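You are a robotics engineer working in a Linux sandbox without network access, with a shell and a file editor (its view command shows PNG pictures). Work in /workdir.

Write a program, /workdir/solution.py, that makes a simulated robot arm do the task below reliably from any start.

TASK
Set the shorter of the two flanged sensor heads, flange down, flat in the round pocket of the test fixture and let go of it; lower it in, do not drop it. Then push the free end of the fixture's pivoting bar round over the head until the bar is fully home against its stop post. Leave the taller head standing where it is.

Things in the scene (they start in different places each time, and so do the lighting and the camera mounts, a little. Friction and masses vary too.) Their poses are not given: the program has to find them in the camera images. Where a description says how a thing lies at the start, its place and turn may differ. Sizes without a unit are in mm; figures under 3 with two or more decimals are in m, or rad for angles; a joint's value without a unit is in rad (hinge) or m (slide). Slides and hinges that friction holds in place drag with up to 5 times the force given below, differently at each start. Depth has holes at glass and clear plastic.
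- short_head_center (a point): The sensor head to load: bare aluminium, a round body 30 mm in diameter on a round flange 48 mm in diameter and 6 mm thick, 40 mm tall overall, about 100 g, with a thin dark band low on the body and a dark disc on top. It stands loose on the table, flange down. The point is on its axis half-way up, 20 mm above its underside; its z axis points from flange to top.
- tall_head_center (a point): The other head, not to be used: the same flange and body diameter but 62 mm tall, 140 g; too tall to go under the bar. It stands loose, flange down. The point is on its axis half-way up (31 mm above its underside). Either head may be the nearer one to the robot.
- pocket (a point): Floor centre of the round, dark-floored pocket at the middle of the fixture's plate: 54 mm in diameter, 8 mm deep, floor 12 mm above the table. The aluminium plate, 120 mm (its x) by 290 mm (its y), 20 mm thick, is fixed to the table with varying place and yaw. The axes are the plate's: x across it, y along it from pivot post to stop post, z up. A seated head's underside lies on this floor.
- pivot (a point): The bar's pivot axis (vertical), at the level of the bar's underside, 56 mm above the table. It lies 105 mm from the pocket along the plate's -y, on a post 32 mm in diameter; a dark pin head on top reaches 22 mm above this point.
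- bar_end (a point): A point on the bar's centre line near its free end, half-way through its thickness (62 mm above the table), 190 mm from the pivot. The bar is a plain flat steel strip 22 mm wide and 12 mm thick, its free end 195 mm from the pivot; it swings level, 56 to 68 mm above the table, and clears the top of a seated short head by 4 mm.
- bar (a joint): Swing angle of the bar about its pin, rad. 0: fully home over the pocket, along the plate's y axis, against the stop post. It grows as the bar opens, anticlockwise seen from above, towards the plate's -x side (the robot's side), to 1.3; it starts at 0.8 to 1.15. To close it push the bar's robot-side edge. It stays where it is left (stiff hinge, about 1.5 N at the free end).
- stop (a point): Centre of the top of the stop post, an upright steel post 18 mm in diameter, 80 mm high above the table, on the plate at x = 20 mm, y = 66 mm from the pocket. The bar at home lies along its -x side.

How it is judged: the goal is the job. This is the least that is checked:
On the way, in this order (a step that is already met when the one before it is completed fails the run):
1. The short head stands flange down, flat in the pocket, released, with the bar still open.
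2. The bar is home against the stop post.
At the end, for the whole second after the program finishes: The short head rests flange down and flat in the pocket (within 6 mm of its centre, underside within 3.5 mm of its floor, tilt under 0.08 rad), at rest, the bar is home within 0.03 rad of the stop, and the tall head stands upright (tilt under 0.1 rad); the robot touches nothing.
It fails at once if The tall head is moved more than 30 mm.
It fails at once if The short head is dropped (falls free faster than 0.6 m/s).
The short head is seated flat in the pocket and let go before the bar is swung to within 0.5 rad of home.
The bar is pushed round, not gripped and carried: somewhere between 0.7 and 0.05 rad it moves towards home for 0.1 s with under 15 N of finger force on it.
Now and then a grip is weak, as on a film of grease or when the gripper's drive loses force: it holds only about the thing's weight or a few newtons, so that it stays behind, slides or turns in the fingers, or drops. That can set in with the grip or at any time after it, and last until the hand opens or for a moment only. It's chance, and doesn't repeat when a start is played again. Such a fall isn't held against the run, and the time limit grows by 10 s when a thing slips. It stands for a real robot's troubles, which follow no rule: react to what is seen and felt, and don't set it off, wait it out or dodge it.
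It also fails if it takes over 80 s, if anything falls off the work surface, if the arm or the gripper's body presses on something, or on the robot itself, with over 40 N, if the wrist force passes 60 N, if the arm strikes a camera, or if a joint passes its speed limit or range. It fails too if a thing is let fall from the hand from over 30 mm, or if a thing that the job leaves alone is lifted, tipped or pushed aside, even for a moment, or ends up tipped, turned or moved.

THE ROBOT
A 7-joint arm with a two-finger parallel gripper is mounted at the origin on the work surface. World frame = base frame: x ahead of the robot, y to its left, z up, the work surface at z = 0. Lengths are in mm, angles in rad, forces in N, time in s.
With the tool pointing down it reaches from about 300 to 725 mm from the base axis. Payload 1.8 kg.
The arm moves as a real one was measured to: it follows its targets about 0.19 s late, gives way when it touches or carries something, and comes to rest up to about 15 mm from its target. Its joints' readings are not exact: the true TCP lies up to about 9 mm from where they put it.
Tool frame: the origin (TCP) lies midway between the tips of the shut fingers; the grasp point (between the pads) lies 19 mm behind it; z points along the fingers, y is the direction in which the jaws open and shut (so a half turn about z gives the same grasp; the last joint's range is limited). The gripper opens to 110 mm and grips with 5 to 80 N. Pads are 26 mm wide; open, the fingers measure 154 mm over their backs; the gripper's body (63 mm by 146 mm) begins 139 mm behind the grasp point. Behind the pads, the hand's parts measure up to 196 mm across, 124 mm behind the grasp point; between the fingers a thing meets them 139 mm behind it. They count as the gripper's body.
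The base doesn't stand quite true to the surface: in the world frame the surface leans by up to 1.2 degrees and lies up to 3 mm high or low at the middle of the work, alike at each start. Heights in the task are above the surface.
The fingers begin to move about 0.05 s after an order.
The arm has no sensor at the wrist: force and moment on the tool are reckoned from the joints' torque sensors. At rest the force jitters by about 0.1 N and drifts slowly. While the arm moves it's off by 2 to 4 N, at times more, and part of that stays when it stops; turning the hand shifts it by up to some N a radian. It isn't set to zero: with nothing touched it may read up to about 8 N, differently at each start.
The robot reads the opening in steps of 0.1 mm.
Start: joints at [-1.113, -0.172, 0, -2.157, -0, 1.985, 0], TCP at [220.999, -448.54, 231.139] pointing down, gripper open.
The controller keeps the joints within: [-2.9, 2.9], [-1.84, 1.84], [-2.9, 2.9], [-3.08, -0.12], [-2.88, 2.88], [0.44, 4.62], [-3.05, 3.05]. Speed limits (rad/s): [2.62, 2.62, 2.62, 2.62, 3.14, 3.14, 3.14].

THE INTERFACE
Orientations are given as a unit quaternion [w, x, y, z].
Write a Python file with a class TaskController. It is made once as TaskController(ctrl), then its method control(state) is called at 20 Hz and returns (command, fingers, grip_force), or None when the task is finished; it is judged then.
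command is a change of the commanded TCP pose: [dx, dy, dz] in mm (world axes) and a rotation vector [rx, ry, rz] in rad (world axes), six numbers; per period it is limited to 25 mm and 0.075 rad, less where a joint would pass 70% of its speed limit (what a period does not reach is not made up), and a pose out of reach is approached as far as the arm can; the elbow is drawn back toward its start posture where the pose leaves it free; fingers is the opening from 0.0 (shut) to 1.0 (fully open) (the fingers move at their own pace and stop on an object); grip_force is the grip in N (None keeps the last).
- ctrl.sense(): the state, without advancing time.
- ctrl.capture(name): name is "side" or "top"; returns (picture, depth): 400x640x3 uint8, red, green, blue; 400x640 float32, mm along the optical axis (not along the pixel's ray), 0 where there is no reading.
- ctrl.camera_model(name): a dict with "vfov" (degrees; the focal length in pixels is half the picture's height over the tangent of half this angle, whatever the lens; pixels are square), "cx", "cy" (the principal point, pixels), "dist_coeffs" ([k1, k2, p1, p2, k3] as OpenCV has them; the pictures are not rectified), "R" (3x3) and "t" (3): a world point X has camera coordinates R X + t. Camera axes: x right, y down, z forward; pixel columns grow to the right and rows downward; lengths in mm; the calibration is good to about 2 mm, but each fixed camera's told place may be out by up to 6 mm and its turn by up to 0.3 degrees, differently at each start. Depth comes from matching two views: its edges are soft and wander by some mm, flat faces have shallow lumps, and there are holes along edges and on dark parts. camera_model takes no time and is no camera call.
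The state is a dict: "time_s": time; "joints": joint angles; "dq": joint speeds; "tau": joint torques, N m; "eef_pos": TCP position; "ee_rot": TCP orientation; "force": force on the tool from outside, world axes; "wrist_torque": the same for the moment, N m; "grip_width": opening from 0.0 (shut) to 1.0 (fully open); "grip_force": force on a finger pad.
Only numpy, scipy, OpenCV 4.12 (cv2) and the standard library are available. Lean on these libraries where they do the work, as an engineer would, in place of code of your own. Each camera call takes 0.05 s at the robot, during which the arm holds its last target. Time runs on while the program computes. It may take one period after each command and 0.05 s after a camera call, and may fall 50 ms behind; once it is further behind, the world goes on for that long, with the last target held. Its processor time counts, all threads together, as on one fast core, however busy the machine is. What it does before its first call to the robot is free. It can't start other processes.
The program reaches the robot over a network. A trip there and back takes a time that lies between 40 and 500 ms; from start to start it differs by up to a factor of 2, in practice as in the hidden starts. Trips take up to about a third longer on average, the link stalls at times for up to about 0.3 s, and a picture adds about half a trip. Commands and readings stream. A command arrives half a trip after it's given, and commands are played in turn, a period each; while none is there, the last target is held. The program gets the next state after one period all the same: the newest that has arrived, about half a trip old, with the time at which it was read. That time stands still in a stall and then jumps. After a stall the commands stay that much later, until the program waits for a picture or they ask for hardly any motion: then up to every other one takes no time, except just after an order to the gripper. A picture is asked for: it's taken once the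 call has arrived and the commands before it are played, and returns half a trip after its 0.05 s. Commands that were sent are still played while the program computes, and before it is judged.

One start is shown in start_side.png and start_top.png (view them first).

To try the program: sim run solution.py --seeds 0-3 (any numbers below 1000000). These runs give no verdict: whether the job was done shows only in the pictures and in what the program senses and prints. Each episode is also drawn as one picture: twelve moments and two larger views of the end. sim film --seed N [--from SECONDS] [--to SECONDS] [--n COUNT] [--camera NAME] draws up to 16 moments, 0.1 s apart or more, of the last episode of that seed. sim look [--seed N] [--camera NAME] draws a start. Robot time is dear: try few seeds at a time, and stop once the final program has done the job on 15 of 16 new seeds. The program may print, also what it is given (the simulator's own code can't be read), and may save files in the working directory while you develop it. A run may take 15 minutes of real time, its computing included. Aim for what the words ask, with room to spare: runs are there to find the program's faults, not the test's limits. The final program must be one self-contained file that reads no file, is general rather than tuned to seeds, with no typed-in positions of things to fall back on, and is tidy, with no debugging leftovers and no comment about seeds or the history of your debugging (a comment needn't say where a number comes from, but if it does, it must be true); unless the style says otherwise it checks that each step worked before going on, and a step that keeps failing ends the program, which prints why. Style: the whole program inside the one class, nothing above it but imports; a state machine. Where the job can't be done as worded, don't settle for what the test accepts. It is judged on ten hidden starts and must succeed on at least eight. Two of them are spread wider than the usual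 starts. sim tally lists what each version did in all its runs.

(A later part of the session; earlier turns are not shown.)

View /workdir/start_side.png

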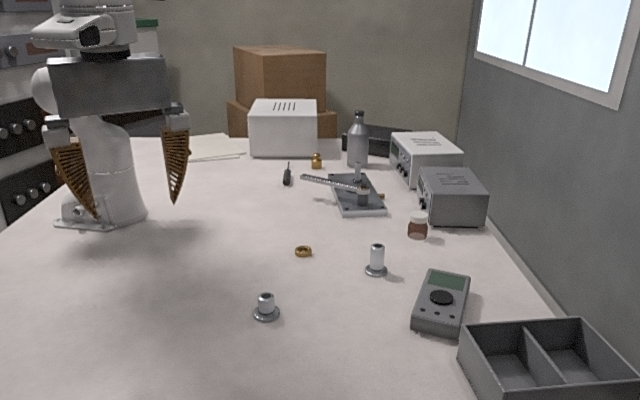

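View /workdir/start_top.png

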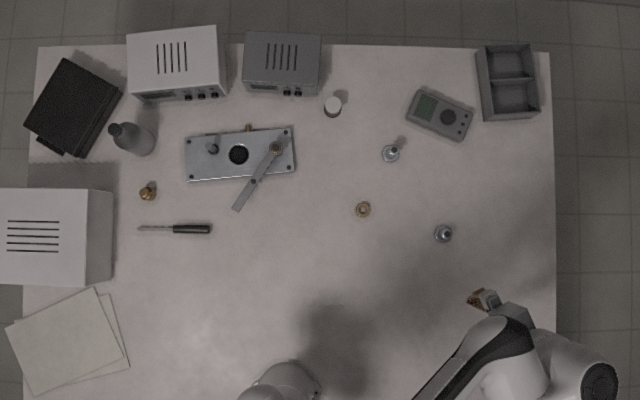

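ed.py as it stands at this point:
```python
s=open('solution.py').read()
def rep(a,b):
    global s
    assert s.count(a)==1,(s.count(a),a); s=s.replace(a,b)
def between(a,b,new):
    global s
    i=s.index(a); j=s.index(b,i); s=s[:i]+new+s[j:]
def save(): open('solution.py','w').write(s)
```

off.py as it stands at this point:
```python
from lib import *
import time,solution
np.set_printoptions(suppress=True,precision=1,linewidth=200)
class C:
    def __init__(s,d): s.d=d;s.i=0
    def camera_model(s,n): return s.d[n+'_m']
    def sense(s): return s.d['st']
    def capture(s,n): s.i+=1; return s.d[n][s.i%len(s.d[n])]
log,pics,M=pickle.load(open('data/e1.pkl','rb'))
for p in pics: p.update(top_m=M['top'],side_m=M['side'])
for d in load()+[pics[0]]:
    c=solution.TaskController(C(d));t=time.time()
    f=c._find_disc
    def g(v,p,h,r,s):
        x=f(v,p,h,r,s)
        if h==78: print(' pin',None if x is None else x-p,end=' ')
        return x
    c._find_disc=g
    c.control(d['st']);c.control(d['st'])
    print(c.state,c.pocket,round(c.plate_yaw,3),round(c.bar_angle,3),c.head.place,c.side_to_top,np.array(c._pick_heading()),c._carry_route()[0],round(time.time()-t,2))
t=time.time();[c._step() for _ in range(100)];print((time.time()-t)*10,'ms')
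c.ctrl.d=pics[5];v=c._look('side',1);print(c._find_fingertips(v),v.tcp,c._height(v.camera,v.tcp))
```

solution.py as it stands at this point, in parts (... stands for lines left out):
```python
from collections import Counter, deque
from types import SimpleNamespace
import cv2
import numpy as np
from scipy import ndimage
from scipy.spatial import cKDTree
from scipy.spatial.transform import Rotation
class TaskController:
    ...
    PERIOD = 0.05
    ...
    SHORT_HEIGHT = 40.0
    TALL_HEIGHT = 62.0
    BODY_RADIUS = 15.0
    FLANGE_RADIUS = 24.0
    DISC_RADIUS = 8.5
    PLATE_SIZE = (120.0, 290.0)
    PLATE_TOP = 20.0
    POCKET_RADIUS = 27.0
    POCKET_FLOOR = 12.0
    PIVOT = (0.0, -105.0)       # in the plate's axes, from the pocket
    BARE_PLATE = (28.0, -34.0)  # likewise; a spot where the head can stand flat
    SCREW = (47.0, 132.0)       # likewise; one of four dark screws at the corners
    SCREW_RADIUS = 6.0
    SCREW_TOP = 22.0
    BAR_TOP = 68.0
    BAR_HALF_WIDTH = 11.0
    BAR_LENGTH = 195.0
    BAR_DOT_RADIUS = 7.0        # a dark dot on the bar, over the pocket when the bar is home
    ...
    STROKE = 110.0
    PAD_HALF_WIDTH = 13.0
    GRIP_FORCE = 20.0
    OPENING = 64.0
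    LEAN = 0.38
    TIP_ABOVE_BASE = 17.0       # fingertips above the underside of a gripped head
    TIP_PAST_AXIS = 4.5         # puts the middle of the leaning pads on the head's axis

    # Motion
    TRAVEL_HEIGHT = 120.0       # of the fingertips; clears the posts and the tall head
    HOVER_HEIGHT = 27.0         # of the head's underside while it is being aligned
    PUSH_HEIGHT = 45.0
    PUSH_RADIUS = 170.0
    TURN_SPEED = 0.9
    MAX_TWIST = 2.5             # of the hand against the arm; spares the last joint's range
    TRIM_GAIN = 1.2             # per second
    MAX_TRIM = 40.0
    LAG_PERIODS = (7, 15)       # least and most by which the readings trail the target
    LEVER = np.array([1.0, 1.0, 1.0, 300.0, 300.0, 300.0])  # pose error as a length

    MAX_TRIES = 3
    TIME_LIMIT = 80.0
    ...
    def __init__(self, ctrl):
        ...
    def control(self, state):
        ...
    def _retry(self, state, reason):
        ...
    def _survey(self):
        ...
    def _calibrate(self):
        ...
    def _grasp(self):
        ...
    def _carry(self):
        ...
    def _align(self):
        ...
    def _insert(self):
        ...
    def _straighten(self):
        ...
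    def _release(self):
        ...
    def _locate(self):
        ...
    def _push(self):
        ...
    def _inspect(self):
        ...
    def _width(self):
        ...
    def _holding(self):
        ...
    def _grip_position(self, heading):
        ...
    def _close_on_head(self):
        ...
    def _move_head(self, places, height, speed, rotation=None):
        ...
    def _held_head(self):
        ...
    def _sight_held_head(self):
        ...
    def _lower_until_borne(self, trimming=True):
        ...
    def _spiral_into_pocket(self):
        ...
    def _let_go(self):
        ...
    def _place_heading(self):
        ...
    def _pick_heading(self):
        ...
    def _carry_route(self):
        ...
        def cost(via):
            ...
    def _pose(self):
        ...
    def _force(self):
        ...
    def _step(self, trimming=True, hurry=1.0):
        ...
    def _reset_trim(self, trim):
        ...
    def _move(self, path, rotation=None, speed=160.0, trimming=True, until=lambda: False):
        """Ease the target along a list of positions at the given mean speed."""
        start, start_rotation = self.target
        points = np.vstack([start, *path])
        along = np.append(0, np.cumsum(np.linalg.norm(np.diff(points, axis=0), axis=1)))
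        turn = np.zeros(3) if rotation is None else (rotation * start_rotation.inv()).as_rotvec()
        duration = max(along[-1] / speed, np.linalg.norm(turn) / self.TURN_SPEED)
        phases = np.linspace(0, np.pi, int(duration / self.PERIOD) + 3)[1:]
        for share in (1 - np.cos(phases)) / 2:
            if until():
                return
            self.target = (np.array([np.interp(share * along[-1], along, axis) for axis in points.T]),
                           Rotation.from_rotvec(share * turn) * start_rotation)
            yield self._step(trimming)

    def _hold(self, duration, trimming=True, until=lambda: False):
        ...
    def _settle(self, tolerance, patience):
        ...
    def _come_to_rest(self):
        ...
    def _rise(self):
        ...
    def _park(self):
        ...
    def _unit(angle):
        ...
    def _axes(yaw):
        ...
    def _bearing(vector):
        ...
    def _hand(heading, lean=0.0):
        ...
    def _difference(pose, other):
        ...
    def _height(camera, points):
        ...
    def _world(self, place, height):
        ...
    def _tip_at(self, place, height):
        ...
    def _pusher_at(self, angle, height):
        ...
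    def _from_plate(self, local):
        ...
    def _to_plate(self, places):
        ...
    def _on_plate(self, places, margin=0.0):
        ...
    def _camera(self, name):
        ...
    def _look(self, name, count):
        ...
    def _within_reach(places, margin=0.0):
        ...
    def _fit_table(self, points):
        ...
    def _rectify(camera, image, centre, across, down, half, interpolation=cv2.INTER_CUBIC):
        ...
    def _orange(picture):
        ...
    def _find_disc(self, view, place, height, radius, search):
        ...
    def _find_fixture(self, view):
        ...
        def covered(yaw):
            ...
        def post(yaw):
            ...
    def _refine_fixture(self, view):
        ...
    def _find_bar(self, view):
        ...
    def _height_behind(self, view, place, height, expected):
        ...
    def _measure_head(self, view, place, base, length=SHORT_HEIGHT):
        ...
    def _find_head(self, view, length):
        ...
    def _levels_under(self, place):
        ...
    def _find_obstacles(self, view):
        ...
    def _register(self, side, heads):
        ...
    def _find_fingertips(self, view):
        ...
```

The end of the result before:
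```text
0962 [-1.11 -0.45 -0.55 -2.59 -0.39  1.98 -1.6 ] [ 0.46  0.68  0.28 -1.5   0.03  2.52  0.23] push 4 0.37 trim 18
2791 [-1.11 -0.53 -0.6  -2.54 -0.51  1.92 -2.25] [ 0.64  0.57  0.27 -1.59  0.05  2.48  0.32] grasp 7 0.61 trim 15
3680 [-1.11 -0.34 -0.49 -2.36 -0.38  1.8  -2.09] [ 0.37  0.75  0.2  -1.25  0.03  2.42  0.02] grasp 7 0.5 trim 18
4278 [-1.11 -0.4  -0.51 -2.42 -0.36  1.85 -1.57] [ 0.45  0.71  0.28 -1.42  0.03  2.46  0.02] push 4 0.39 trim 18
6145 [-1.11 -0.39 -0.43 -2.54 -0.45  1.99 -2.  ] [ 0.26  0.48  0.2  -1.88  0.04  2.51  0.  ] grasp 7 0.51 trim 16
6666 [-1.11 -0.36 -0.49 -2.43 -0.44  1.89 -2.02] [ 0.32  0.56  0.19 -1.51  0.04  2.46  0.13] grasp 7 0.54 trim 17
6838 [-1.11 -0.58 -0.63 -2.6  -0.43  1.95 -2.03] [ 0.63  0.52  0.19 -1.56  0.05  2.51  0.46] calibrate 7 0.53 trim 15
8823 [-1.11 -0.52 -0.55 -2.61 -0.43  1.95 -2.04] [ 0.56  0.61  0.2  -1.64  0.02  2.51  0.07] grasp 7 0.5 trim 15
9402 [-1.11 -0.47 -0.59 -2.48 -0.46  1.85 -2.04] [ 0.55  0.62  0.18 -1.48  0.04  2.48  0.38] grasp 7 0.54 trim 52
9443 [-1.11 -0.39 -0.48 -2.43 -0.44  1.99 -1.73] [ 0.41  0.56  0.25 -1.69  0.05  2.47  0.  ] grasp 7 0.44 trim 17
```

```bash
cd /workdir; python3 - <<'E'
from ed import *
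rep("    TURN_SPEED = 0.9\n","    TURN_SPEED = (0.5, 0.5, 0.9)    # about x, y and z: tilting asks more of the wrist's joints\n")
rep("np.linalg.norm(turn) / self.TURN_SPEED","np.linalg.norm(turn / self.TURN_SPEED)")
save()
E
sed -n 1,420p solution.py
```

```bash
cd /workdir; python3 off.py | tail -3; awk 'length>115' solution.py; for n in $(grep -oE '^    [A-Z_]+ =|def _[a-z_]+' solution.py | sed 's/def //;s/=//'); do [ $(grep -c "$n" solution.py) -lt 2 ] && echo unused $n; done; wc -l solution.py
```

```text
from collections import Counter, deque
from types import SimpleNamespace

import cv2
import numpy as np
from scipy import ndimage
from scipy.spatial import cKDTree
from scipy.spatial.transform import Rotation


class TaskController:
    """Seats the short sensor head in the fixture's pocket and pushes the bar home.

    A state machine: each state is a generator that yields one command a period and
    returns the name of the next state.

    The pocket has less play than the cameras and the arm have error. So the head is
    held with the hand leaning aside, which lets the top camera see it in the fingers
    and compare it directly with the pocket.

    Units are mm, rad, N and s. A "place" is (x, y) as a camera sees it and a "height"
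    is measured from the table; poses of the hand are in the arm's own readings.
    """

    PERIOD = 0.05

    # Things
    SHORT_HEIGHT = 40.0
    TALL_HEIGHT = 62.0
    BODY_RADIUS = 15.0
    FLANGE_RADIUS = 24.0
    DISC_RADIUS = 8.5
    PLATE_SIZE = (120.0, 290.0)
    PLATE_TOP = 20.0
    POCKET_RADIUS = 27.0
    POCKET_FLOOR = 12.0
    PIVOT = (0.0, -105.0)       # in the plate's axes, from the pocket
    BARE_PLATE = (28.0, -34.0)  # likewise; a spot where the head can stand flat
    SCREW = (47.0, 132.0)       # likewise; one of four dark screws at the corners
    SCREW_RADIUS = 6.0
    SCREW_TOP = 22.0
    BAR_TOP = 68.0
    BAR_HALF_WIDTH = 11.0
    BAR_LENGTH = 195.0
    BAR_DOT_RADIUS = 7.0        # a dark dot on the bar, over the pocket when the bar is home

    # Hand
    STROKE = 110.0
    PAD_HALF_WIDTH = 13.0
    GRIP_FORCE = 20.0
    OPENING = 64.0
    LEAN = 0.38
    TIP_ABOVE_BASE = 17.0       # fingertips above the underside of a gripped head
    TIP_PAST_AXIS = 4.5         # puts the middle of the leaning pads on the head's axis

    # Motion
    TRAVEL_HEIGHT = 120.0       # of the fingertips; clears the posts and the tall head
    HOVER_HEIGHT = 27.0         # of the head's underside while it is being aligned
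    PUSH_HEIGHT = 45.0
    PUSH_RADIUS = 170.0
    TURN_SPEED = (0.5, 0.5, 0.9)    # about x, y and z: tilting asks more of the wrist's joints
    MAX_TWIST = 2.5             # of the hand against the arm; spares the last joint's range
    TRIM_GAIN = 1.2             # per second
    MAX_TRIM = 40.0
    LAG_PERIODS = (7, 15)       # least and most by which the readings trail the target
    LEVER = np.array([1.0, 1.0, 1.0, 300.0, 300.0, 300.0])  # pose error as a length

    MAX_TRIES = 3
    TIME_LIMIT = 80.0

    # ------------------------------------------------------------------ state machine

    def __init__(self, ctrl):
        cv2.setNumThreads(1)
        self.ctrl = ctrl
        self.cameras = {name: self._camera(name) for name in ("top", "side")}
        self.sensed = ctrl.sense()

        self.target = self.commanded = self._pose()
        self.past_targets = deque([self.target] * self.LAG_PERIODS[1], self.LAG_PERIODS[1])
        self.forces = deque([self.sensed["force"]], 4)
        self.trim = np.zeros(6)
        self.trim_time = self.sensed["time_s"]
        self.opening = self.STROKE
        self.park_position = self.target[0]

        self.pocket = self.plate_yaw = self.bar_angle = None
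        self.head = self.obstacles = None
        self.pocket_lump = 0.0      # the top camera's own error of height at the pocket
        self.side_to_top = None     # add to a side camera place to get the top camera's
        self.tip_offset = None      # TCP reading less the fingertips as seen
        self.head_offset = None     # TCP reading less the held head's underside as seen
        self.sightings = 0          # how many looks head_offset is the mean of
        self.floor_felt = False     # the head was let go while it bore on the pocket's floor
        self.failures = Counter()

        self.states = {
            "survey": self._survey,
            "calibrate": self._calibrate,
            "grasp": self._grasp,
            "carry": self._carry,
            "align": self._align,
            "insert": self._insert,
            "straighten": self._straighten,
            "release": self._release,
            "locate": self._locate,
            "push": self._push,
            "inspect": self._inspect,
        }
        self.state = "survey"
        self.activity = self.states[self.state]()

    def control(self, state):
        self.sensed = state
        self.forces.append(state["force"])
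        while self.state in self.states:
            try:
                return next(self.activity)
            except StopIteration as finished:
                self.state = finished.value
                if self.state in self.states:
                    self.activity = self.states[self.state]()
        return None

    def _retry(self, state, reason):
        """Name the state to try next, or give up if this fault keeps coming back."""
        self.failures[reason] += 1
        if self.failures[reason] >= self.MAX_TRIES:
            print(f"Giving up in state '{self.state}': {reason}.")
            return "failed"
        print(f"Trying again from state '{state}': {reason}.")
        return state

    # ------------------------------------------------------------------------- states

    def _survey(self):
        """Find the fixture and the heads, and register the side camera to the top one."""
        yield self._step()
        top, side = self._look("top", 3), self._look("side", 2)
        if not self._find_fixture(top):
            return self._retry("survey", "the fixture was not found")
        self.bar_angle = self._find_bar(top)
        if self.bar_angle is None:
            return self._retry("survey", "the bar was not found")
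        self.head = self._find_head(top, self.SHORT_HEIGHT)
        if self.head is None:
            return self._retry("survey", "the short head was not found")
        heads = [self.head, self._find_head(top, self.TALL_HEIGHT)]
        self.side_to_top = self._register(side, [head for head in heads if head])
        if self.side_to_top is None:
            return self._retry("survey", "the side camera sees neither head")
        self.obstacles = self._find_obstacles(top)
        return "calibrate"

    def _calibrate(self):
        """Show the shut fingers to the side camera to learn where they really are."""
        self.opening = 0.0
        heading = min(self._bearing(self.head.place - self.cameras["side"].origin[:2]),
                      self._bearing(self.head.place) + self.MAX_TWIST)
        above = self._world(self.head.place, self.TRAVEL_HEIGHT)
        yield from self._move([above], self._hand(heading, -0.05), speed=220)
        yield from self._come_to_rest()
        view = self._look("side", 2)
        tip = self._find_fingertips(view)
        if tip is None:
            return self._retry("calibrate", "the fingers were not seen")
        self.tip_offset = view.tcp - self._world(tip[:2] + self.side_to_top, tip[2])
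        return "grasp"

    def _grasp(self):
        """Grip the short head by its body, from the side with room for the fingers."""
        heading, room = self._pick_heading()
        if room < 4:
            return self._retry("locate", "there is no room for the fingers at the head")
        grip = self._grip_position(heading)
        self.opening = self.OPENING
        yield from self._move([np.append(grip[:2], self.target[0][2] - 15)], self._hand(heading, self.LEAN))
        yield from self._move([grip + (0, 0, 32)], speed=70)
        yield from self._settle(3.0, 1.5)
        yield from self._move([grip], speed=35)
        if not (yield from self._close_on_head()):
            return self._retry("release", "the fingers did not close on the head's body")
        leaning_in_pocket = np.linalg.norm(self.head.place - self.pocket) < self.POCKET_RADIUS
        return "straighten" if leaning_in_pocket else "carry"

    def _carry(self):
        """Lift the head over the bar and bring it down to above the pocket."""
        height = self.TRAVEL_HEIGHT - self.TIP_ABOVE_BASE
        yield from self._move_head([self.head.place], height, 90)
        yield from self._move_head(self._carry_route(), height, 190,
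                                   self._hand(self._place_heading(), self.LEAN))
        yield from self._move_head([self.pocket], self.HOVER_HEIGHT + 15, 45)
        if not self._holding():
            return self._retry("release", "the head slipped out of the fingers")
        yield from self._settle(2.5, 1.0)
        return "align"

    def _align(self):
        """Steer the head over the pocket by sight."""
        for _ in range(3):
            if not self._holding():
                return self._retry("release", "the head slipped out of the fingers")
            seen = self._sight_held_head()
            head = self._held_head()
            aligned = np.linalg.norm(head.place - self.pocket) < 1.5 and head.base < self.HOVER_HEIGHT + 5
            slid_onto_plate = head.base < self.PLATE_TOP + 1
            if seen and (aligned or slid_onto_plate):
                return "insert"
            # Avoid going back up: joint friction shifts the hand sideways at each reversal.
            height = np.clip(head.base - 1, self.PLATE_TOP + 3, self.HOVER_HEIGHT)
            yield from self._move_head([self.pocket], height, 15)
            yield from self._settle(1.0, 2.5)
        print("The alignment was not confirmed by sight: going on by touch.")
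        return "insert"

    def _insert(self):
        """Lower the head until it bears; if that is on the rim, feel for the pocket."""
        landed = yield from self._lower_until_borne()
        if not self._holding():
            return self._retry("release", "the head slipped out of the fingers")
        if not landed:
            return self._retry("align", "the pocket's floor was not felt")
        self._sight_held_head()
        self.floor_felt = self._held_head().base < self.POCKET_FLOOR + 3.5
        if self.floor_felt:
            return "release"
        print("The head is on the pocket's rim: feeling for the pocket.")
        if (yield from self._spiral_into_pocket()):
            return "release"
        return self._retry("straighten", "the head does not go into the pocket")

    def _straighten(self):
        """Stand a head that is askew in the fingers on the plate, and grip it afresh."""
        spot, heading = self._from_plate(self.BARE_PLATE), self._place_heading()
        clear = self.HOVER_HEIGHT + 12
        yield from self._move_head([self._held_head().place], clear, 50)
        yield from self._move_head([spot], clear, 60, self._hand(heading, self.LEAN))
        yield from self._move_head([spot], self.HOVER_HEIGHT, 25)
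        yield from self._settle(5.0, 1.0)
        landed = yield from self._lower_until_borne()
        if not self._holding():
            return self._retry("release", "the head slipped out of the fingers")
        if not landed:
            return self._retry("straighten", "the plate was not felt")
        yield from self._let_go()
        head = self._measure_head(self._look("top", 2), spot, self.PLATE_TOP)
        if head is None:
            return self._retry("release", "the head was not seen on the plate")
        self.head = SimpleNamespace(place=head.place, base=self.PLATE_TOP)
        yield from self._move([self._grip_position(heading)], speed=30)
        if not (yield from self._close_on_head()):
            return self._retry("release", "the fingers did not close on the head's body")
        yield from self._move_head([head.place], clear, 50)
        yield from self._move_head([self.pocket], clear, 60)
        yield from self._come_to_rest()
        return "align"

    def _release(self):
        """Let go, rise, and step aside so that the top camera sees past the fingers."""
        yield from self._let_go()
        yield from self._move([self.target[0] + (0, 0, 25)], speed=35)
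        yield from self._rise()
        heading = self._bearing(self.target[1].apply([1, 0, 0]))
        yield from self._move([self.target[0] + 50 * np.append(self._unit(heading), 0)])
        yield from self._hold(0.3)
        return "locate"

    def _locate(self):
        """See where the head has ended up and, if it is seated, where the bar stands."""
        view = self._look("top", 3)
        head = self._find_head(view, self.SHORT_HEIGHT)
        if head is None:
            yield from self._park()
            return self._retry("locate", "the short head is nowhere to be seen upright")
        self.head = head
        # A head that leans on the rim stands only 4 mm higher than a seated one.
        off_centre, off_floor = np.linalg.norm(head.place - self.pocket), head.base - self.POCKET_FLOOR
        if off_centre > 5 or off_floor > (3.2 if self.floor_felt else 2.5):
            return self._retry("calibrate", "the head is not seated in the pocket")
        angle = self._find_bar(view)
        if angle is None or angle < 0.55:
            yield from self._park()
            return self._retry("locate", "the bar is not seen to be open")
        self.bar_angle = angle
        print(f"The head is seated, {off_centre:.1f} mm off centre and {off_floor:.1f} mm off the floor by sight.")
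        return "push"

    def _push(self):
        """Sweep the bar round with the flat side of the shut fingers until it stops."""
        self.opening = 0.0
        angle = self.bar_angle + 0.16
        yield from self._move([self._pusher_at(angle, self.TRAVEL_HEIGHT)], self._hand(self.plate_yaw + angle))
        yield from self._move([self._pusher_at(angle, self.PUSH_HEIGHT)], speed=55)
        yield from self._settle(4.0, 0.5)
        unloaded, free_trim = self._force(), self.trim.copy()

        drags, stopped = deque([0.0], 25), False
        while angle > -0.45 and not stopped:
            forward = np.append(self._unit(self.plate_yaw + max(angle, 0)), 0)
            load = (unloaded - self._force()) @ forward
            sweeping = angle > 0.03
            if sweeping:
                drags.append(load)
            stopped = load > 25 or (angle < -0.1 and load > max(np.median(drags) + 6, 11))
            angle -= (0.28 if sweeping else 0.1) * self.PERIOD
            self.target = (self._pusher_at(angle, self.PUSH_HEIGHT), self._hand(self.plate_yaw + max(angle, 0)))
            yield self._step(trimming=sweeping)

        self._reset_trim(free_trim)
        yield from self._move([self.sensed["eef_pos"] - 30 * forward], self._hand(self._bearing(forward)),
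                              speed=70, trimming=False)
        yield from self._rise()
        if stopped and angle < 0 and self.sensed["time_s"] > self.TIME_LIMIT - 8:
            print("Done: the bar was felt against its stop; there is no time left to look at it.")
            return "done"
        return "inspect"

    def _inspect(self):
        """Look whether the bar is home."""
        yield from self._park()
        angle = self._find_bar(self._look("top", 3))
        if angle is None:
            return self._retry("inspect", "the bar was not found")
        self.bar_angle = angle
        if angle > 0.022:
            return self._retry("push", "the bar is not home")
        print(f"Done: the bar is home, {angle:.3f} rad from its stop by sight.")
        return "done"

    # ----------------------------------------------------------------- handling the head

    def _width(self):
        return self.sensed["grip_width"] * self.STROKE

    def _holding(self):
        """Whether anything keeps the fingers from shutting."""
        return self._width() > 5

    def _grip_position(self, heading):
        return self._tip_at(self.head.place - self.TIP_PAST_AXIS * self._unit(heading),
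                            self.head.base + self.TIP_ABOVE_BASE)

    def _close_on_head(self):
        """Grip once the hand is in place; return whether the fingers have the head's body."""
        yield from self._settle(1.5, 2.0)
        self.opening = 0.0
        yield from self._hold(1.5, trimming=False, until=lambda: self._width() < 2 * self.BODY_RADIUS + 3)
        yield from self._hold(0.3, trimming=False)
        self.head_offset = self.sensed["eef_pos"] - self._world(self.head.place, self.head.base)
        self.sightings, self.floor_felt = 0, False
        return abs(self._width() - 2 * self.BODY_RADIUS) < 7

    def _move_head(self, places, height, speed, rotation=None):
        """Take the held head's underside through the places; stop if the head is lost."""
        path = [self._world(place, height) + self.head_offset for place in places]
        yield from self._move(path, rotation, speed, until=lambda: not self._holding())

    def _held_head(self):
        """Where the arm's readings put the held head."""
        underside = self.sensed["eef_pos"] - self.head_offset
        return SimpleNamespace(place=underside[:2], base=self._height(self.cameras["top"], underside))

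    def _sight_held_head(self):
        """Update where the hand holds the head; return whether the head was seen."""
        view = self._look("top", 2)
        expected = self._held_head()
        seen = self._measure_head(view, expected.place, expected.base)
        if seen is None:
            return False
        if seen.base < expected.base - 6:
            print(f"The head has slid {expected.base - seen.base:.0f} mm down in the fingers.")
        change = view.tcp - self._world(seen.place, seen.base) - self.head_offset
        shifted = np.linalg.norm(change) > 4
        self.sightings = 1 if shifted else min(self.sightings + 1, 2)
        self.head_offset += change / self.sightings
        # The head is midway between the jaws, so across them this corrects the fingers too.
        jaws = self.target[1].apply([0, 1, 0])
        self.tip_offset += jaws * (jaws @ (self.head_offset - self.tip_offset))
        return True

    def _lower_until_borne(self, trimming=True):
        """Creep down; return whether something came to bear the head."""
        unloaded = self._force()[2]
        lowest = (self._world(self.pocket, self.POCKET_FLOOR - 35) + self.head_offset)[2]
        while self.target[0][2] > lowest and self._holding():
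            self.target = (self.target[0] - (0, 0, 9 * self.PERIOD), self.target[1])
            yield self._step(trimming)
            held_back = self.sensed["eef_pos"][2] - self.past_targets[0][0][2]
            load = self._force()[2] - unloaded
            if load > 8 or (load > 2 and held_back > 1):
                yield from self._hold(0.3, trimming=False)
                return True
        return False

    def _spiral_into_pocket(self):
        """Slide the head on the rim, pressing lightly; return whether it sank and bore."""
        (centre, rotation), start = self.target, self.sensed["eef_pos"]
        for turn in np.arange(np.pi, 5 * np.pi, 0.15):
            self.target = (centre + np.append(turn * self._unit(turn), 0), rotation)
            yield self._step(trimming=False)
            if self.sensed["eef_pos"][2] < start[2] - 3:
                self.target = (self._pose()[0] - (0, 0, 3), rotation)
                yield from self._hold(0.5, trimming=False)
                return (yield from self._lower_until_borne(trimming=False))
        return False

    def _let_go(self):
        """Take the load off the hand, so that it doesn't spring, and open it."""
        if self._holding():
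            yield from self._move([self._pose()[0]], speed=30, trimming=False)
            yield from self._hold(0.2, trimming=False)
        self.opening = self.OPENING
        yield from self._hold(1.5, trimming=False, until=lambda: self._width() > self.OPENING - 5)

    def _place_heading(self):
        """Lean across the arm, out of the camera's way, with the fingers clear of the stop."""
        return np.pi / 2 + np.clip(self._bearing(self.pocket) - 0.2,
                                   self.plate_yaw - 0.7, self.plate_yaw + 0.15)

    def _pick_heading(self):
```

```text
calibrate [581.5 168.6] 0.138 1.14 [ 576.1 -267.4] [-3.2 -6.7] [ 1.1 25. ] [660.2  58.6] 0.2
0.15832185745239258 ms
[ 576.  -254.1   96.9] [ 576.1 -269.4   99.5] 97.11828606287355
unused __init__
834 solution.py
```

```bash
cd /workdir; sim run solution.py --seeds 5000-5003; sim run solution.py --seeds 5004-5007; cat > ends.py <<'E'
import cv2,glob,sys,numpy as np,os
T=[]
for s in range(int(sys.argv[1]),int(sys.argv[2])+1):
    im=cv2.imread(max(glob.glob('pics/film_*_%d.png'%s),key=os.path.getmtime))
    a=np.hstack([im[790:990,120:460],im[820:1020,830:1040]]);a=cv2.resize(a,None,fx=1.7,fy=1.7,interpolation=cv2.INTER_CUBIC);cv2.putText(a,str(s),(4,20),0,.7,(0,255,255),2);T.append(a)
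cv2.imwrite('a.png',np.vstack([np.hstack(T[i:i+2]) for i in range(0,len(T),2)]))
E
python3 ends.py 5000 5007
```

View /workdir/a.png

```text
seed 5000: ran (47.04 s, 0.57 s of it while the program computed)
  peaks (forces smoothed over 0.04 s; joint_speed as a share of its limit): {'wrist_N': 14.28, 'joint_speed': 0.5}
  printed:
    The head is seated, 1.9 mm off centre and 0.0 mm off the floor by sight.
    Done: the bar is home, -0.001 rad from its stop by sight.
seed 5001: ran (46.81 s, 0.23 s of it while the program computed)
  peaks (forces smoothed over 0.04 s; joint_speed as a share of its limit): {'wrist_N': 16.61, 'joint_speed': 0.45}
  printed:
    The head is seated, 1.4 mm off centre and 0.0 mm off the floor by sight.
    Done: the bar is home, 0.001 rad from its stop by sight.
seed 5002: ran (46.57 s, 0.42 s of it while the program computed)
  peaks (forces smoothed over 0.04 s; joint_speed as a share of its limit): {'wrist_N': 13.85, 'joint_speed': 0.51}
  printed:
    The head is seated, 0.3 mm off centre and 0.9 mm off the floor by sight.
    Done: the bar is home, 0.003 rad from its stop by sight.
seed 5003: ran (45.96 s, 0.42 s of it while the program computed)
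  peaks (forces smoothed over 0.04 s; joint_speed as a share of its limit): {'wrist_N': 17.91, 'joint_speed': 0.51}
  printed:
    The head is seated, 1.3 mm off centre and 0.0 mm off the floor by sight.
    Done: the bar is home, 0.004 rad from its stop by sight.
seed 5000 drawn, picture: /workdir/pics/film_31_5000.png
seed 5001 drawn, picture: /workdir/pics/film_31_5001.png
seed 5002 drawn, picture: /workdir/pics/film_31_5002.png
seed 5003 drawn, picture: /workdir/pics/film_31_5003.png
4 run
seed 5004: ran (46.34 s, 0.24 s of it while the program computed)
  peaks (forces smoothed over 0.04 s; joint_speed as a share of its limit): {'wrist_N': 15.12, 'joint_speed': 0.39}
  printed:
    The head is seated, 2.2 mm off centre and 0.0 mm off the floor by sight.
    Done: the bar is home, -0.000 rad from its stop by sight.
seed 5005: ran (44.99 s, 0.21 s of it while the program computed)
  peaks (forces smoothed over 0.04 s; joint_speed as a share of its limit): {'wrist_N': 12.84, 'joint_speed': 0.34}
  printed:
    The head is seated, 0.8 mm off centre and 0.0 mm off the floor by sight.
    Done: the bar is home, 0.001 rad from its stop by sight.
seed 5006: ran (46.32 s, 0.23 s of it while the program computed)
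  peaks (forces smoothed over 0.04 s; joint_speed as a share of its limit): {'wrist_N': 15.0, 'joint_speed': 0.4}
  printed:
    The head is seated, 1.2 mm off centre and 0.0 mm off the floor by sight.
    Done: the bar is home, 0.000 rad from its stop by sight.
seed 5007: ran (48.16 s, 0.21 s of it while the program computed)
  peaks (forces smoothed over 0.04 s; joint_speed as a share of its limit): {'wrist_N': 16.6, 'joint_speed': 0.45}
  printed:
    The head is seated, 2.2 mm off centre and 0.0 mm off the floor by sight.
    Done: the bar is home, 0.006 rad from its stop by sight.
seed 5004 drawn, picture: /workdir/pics/film_35_5004.png
seed 5005 drawn, picture: /workdir/pics/film_35_5005.png
seed 5006 drawn, picture: /workdir/pics/film_35_5006.png
seed 5007 drawn, picture: /workdir/pics/film_35_5007.png
4 run
```

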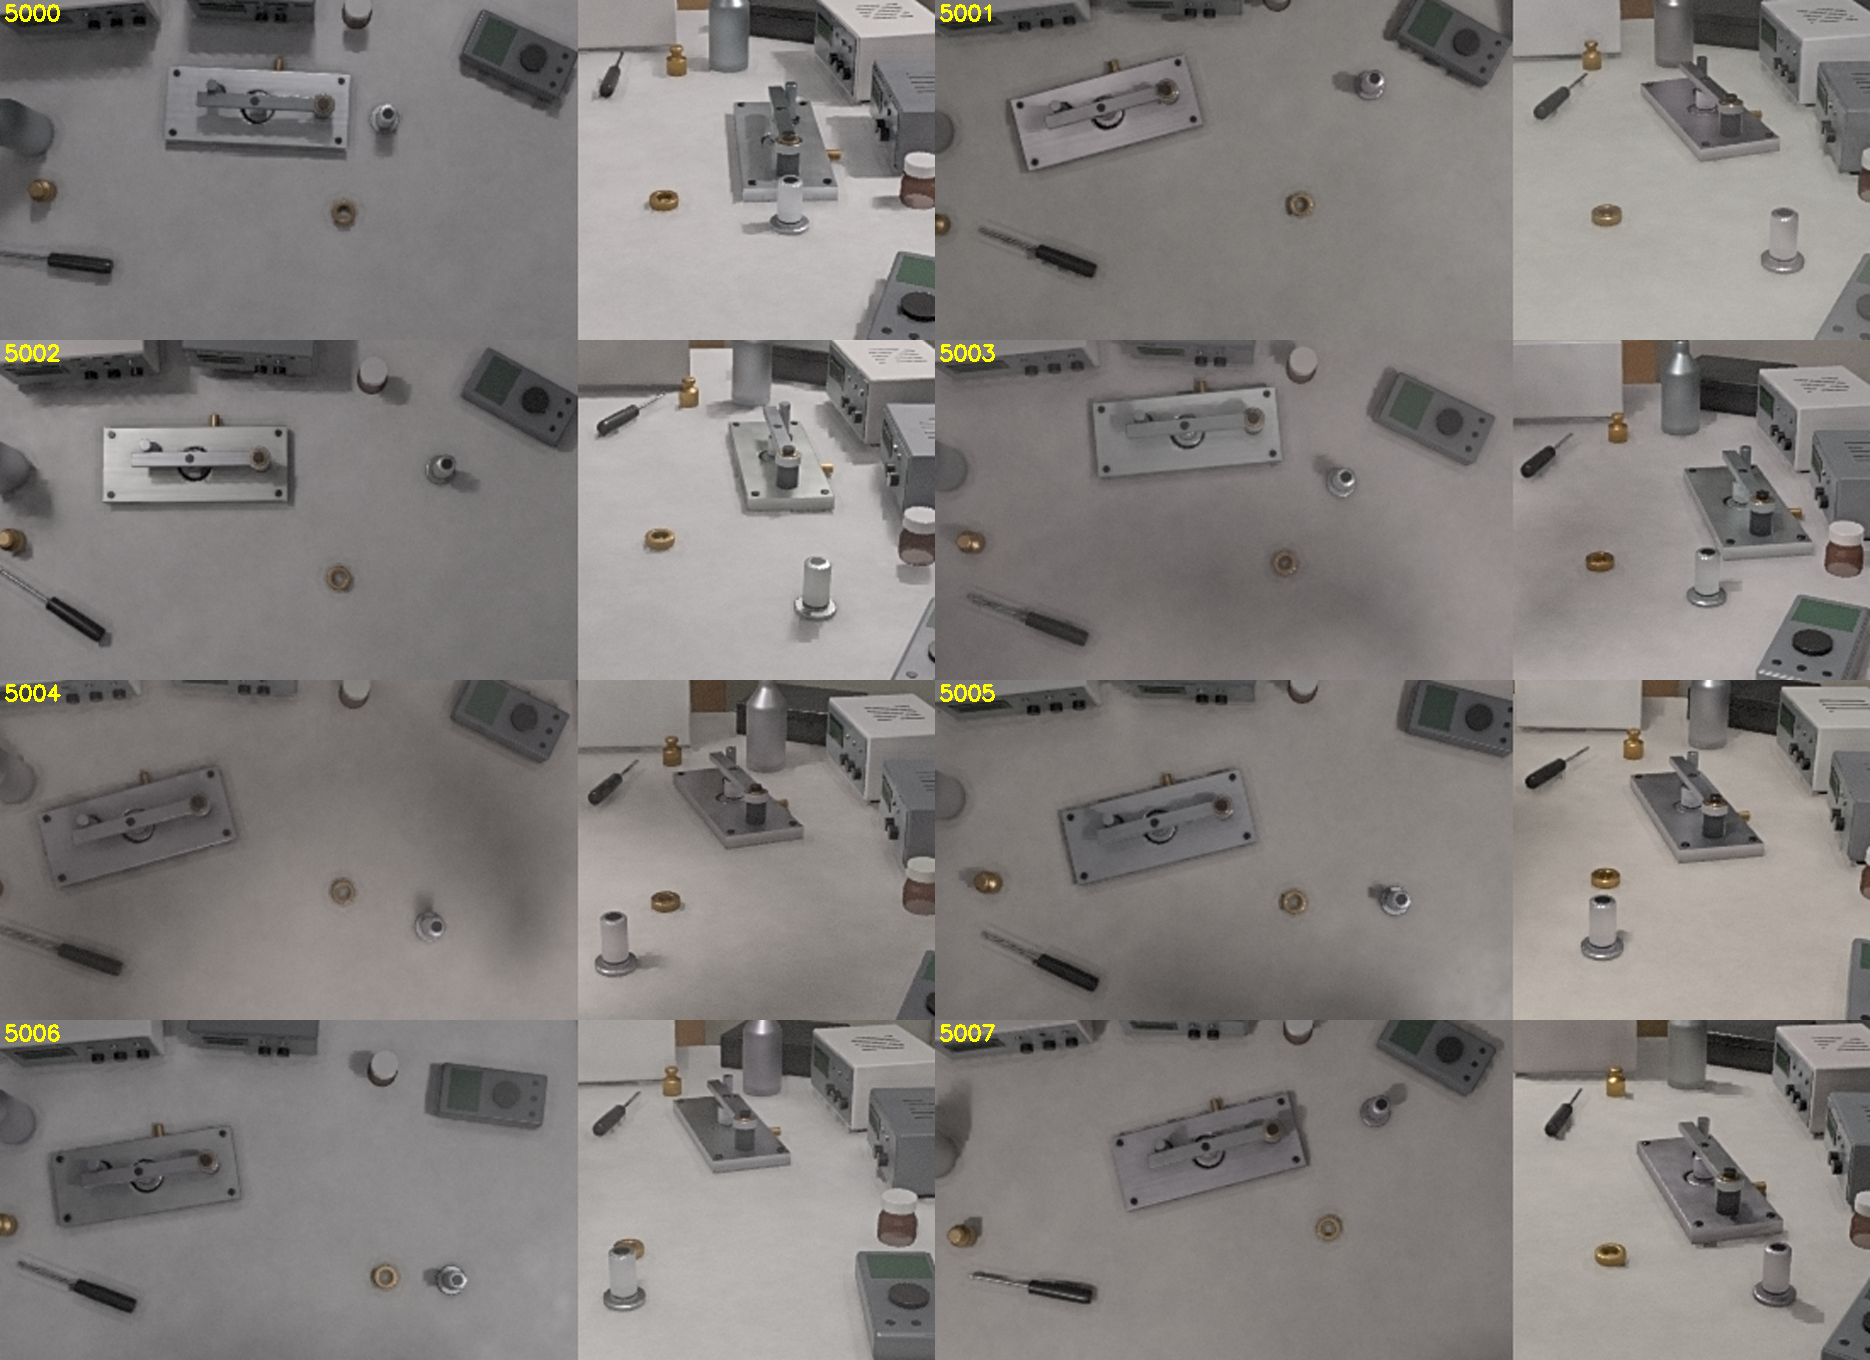

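```bash
cd /workdir; sim run solution.py --seeds 5008-5011 | grep -v drawn; sim run solution.py --seeds 5012-5015 | grep -v drawn; python3 ends.py 5008 5015; sim tally
```

View /workdir/a.png

```text
seed 5008: ran (43.45 s, 0.27 s of it while the program computed)
  peaks (forces smoothed over 0.04 s; joint_speed as a share of its limit): {'wrist_N': 15.22, 'joint_speed': 0.37}
  printed:
    The head is seated, 1.2 mm off centre and 0.0 mm off the floor by sight.
    Done: the bar is home, 0.003 rad from its stop by sight.
seed 5009: ran (46.52 s, 0.28 s of it while the program computed)
  peaks (forces smoothed over 0.04 s; joint_speed as a share of its limit): {'wrist_N': 14.95, 'joint_speed': 0.36}
  printed:
    The head is seated, 1.9 mm off centre and 0.6 mm off the floor by sight.
    Done: the bar is home, 0.004 rad from its stop by sight.
seed 5010: ran (47.78 s, 0.24 s of it while the program computed)
  peaks (forces smoothed over 0.04 s; joint_speed as a share of its limit): {'wrist_N': 19.83, 'joint_speed': 0.4}
  printed:
    The head is seated, 1.4 mm off centre and 0.0 mm off the floor by sight.
    Done: the bar is home, 0.005 rad from its stop by sight.
seed 5011: ran (47.87 s, 0.22 s of it while the program computed)
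  peaks (forces smoothed over 0.04 s; joint_speed as a share of its limit): {'wrist_N': 14.93, 'joint_speed': 0.42}
  printed:
    The head is seated, 1.5 mm off centre and 0.0 mm off the floor by sight.
    Done: the bar is home, 0.007 rad from its stop by sight.
4 run
seed 5012: ran (45.05 s, 0.22 s of it while the program computed)
  peaks (forces smoothed over 0.04 s; joint_speed as a share of its limit): {'wrist_N': 13.09, 'joint_speed': 0.37}
  printed:
    The head is seated, 2.4 mm off centre and 0.0 mm off the floor by sight.
    Done: the bar is home, 0.001 rad from its stop by sight.
seed 5013: ran (47.57 s, 0.56 s of it while the program computed)
  peaks (forces smoothed over 0.04 s; joint_speed as a share of its limit): {'wrist_N': 11.8, 'joint_speed': 0.52}
  printed:
    The head is seated, 2.3 mm off centre and 0.0 mm off the floor by sight.
    Done: the bar is home, 0.004 rad from its stop by sight.
seed 5014: ran (45.05 s, 0.25 s of it while the program computed)
  peaks (forces smoothed over 0.04 s; joint_speed as a share of its limit): {'wrist_N': 15.41, 'joint_speed': 0.38}
  printed:
    The head is seated, 0.5 mm off centre and 0.0 mm off the floor by sight.
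    Done: the bar is home, 0.001 rad from its stop by sight.
seed 5015: ran (48.41 s, 0.29 s of it while the program computed)
  peaks (forces smoothed over 0.04 s; joint_speed as a share of its limit): {'wrist_N': 16.24, 'joint_speed': 0.49}
  printed:
    The head is seated, 1.2 mm off centre and 0.0 mm off the floor by sight.
    Done: the bar is home, 0.001 rad from its stop by sight.
4 run
version 1, grab.py: 6 runs, on seeds 0-5; peak wrist force 0 N, highest fall 0 mm, largest shift of a thing to be left alone 0 mm
version 2, e1.py: 1 runs, on seeds 6; peak wrist force 2 N, highest fall 0 mm, largest shift of a thing to be left alone 0 mm
version 3, e2.py: 1 runs, on seeds 7; peak wrist force 2 N, highest fall 0 mm, largest shift of a thing to be left alone 0 mm
version 4, dev.py: 2 runs, on seeds 0-1; peak wrist force 18 N, highest fall 0 mm, largest shift of a thing to be left alone 0 mm
version 5, dev.py: 4 runs, on seeds 2-5; peak wrist force 15 N, highest fall 0 mm, largest shift of a thing to be left alone 0 mm
version 6, dev.py: 4 runs, on seeds 102-103,106,112; peak wrist force 15 N, highest fall 0 mm, largest shift of a thing to be left alone 0 mm
version 7, devi.py: 4 runs, on seeds 0,3-4,106; peak wrist force 22 N, highest fall 55 mm, largest shift of a thing to be left alone 6 mm
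version 8, devi.py: 3 runs, on seeds 3,103,112; peak wrist force 15 N, highest fall 1 mm, largest shift of a thing to be left alone 0 mm
version 9, devi.py: 2 runs, on seeds 3,103; peak wrist force 16 N, highest fall 1 mm, largest shift of a thing to be left alone 0 mm
version 10, solution.py as it stands: 16 runs, on seeds 5000-5015; peak wrist force 20 N, highest fall 0 mm, largest shift of a thing to be left alone 0 mm
```

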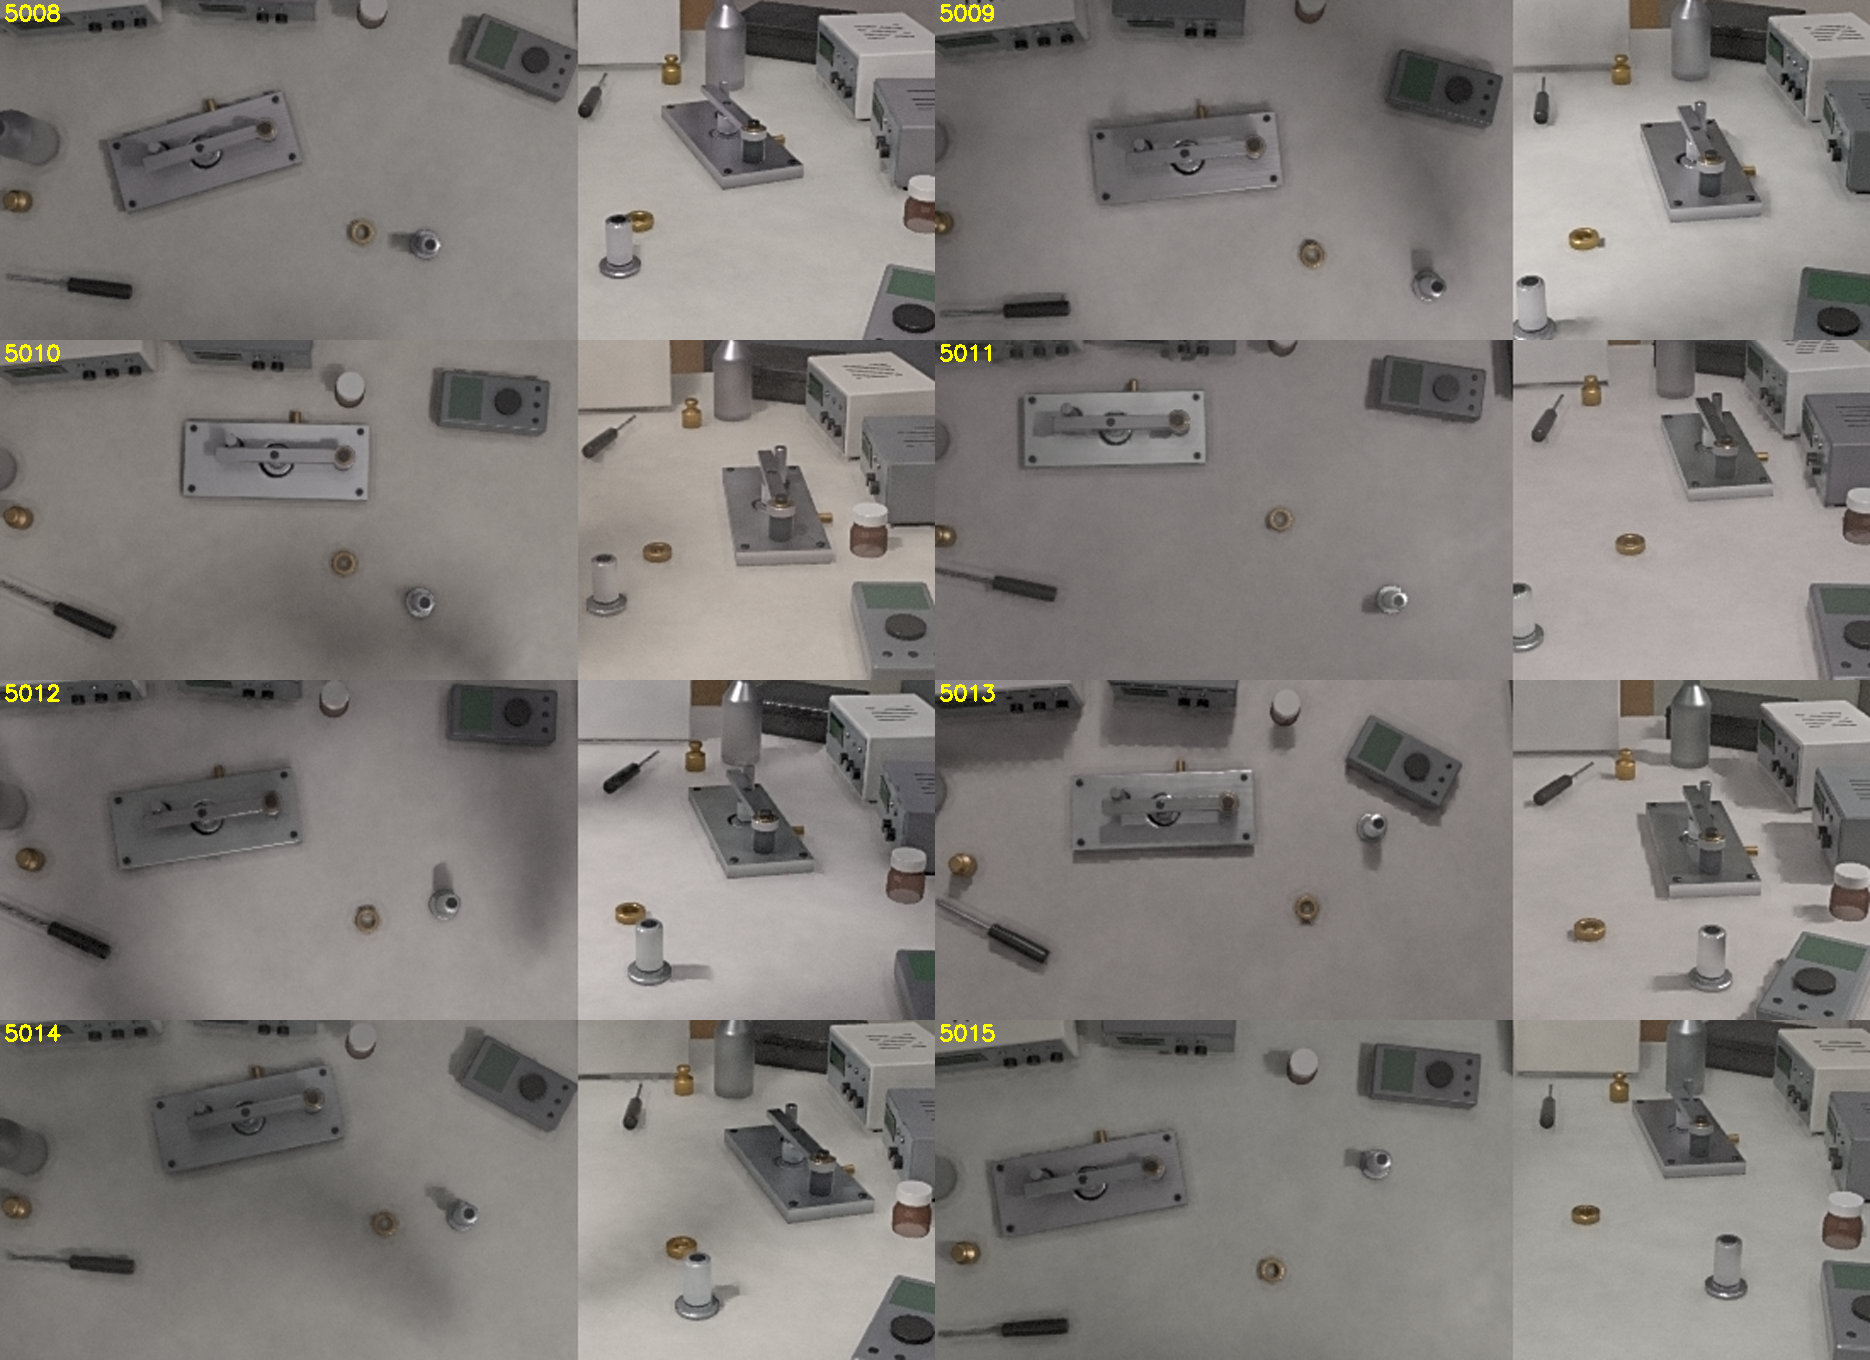

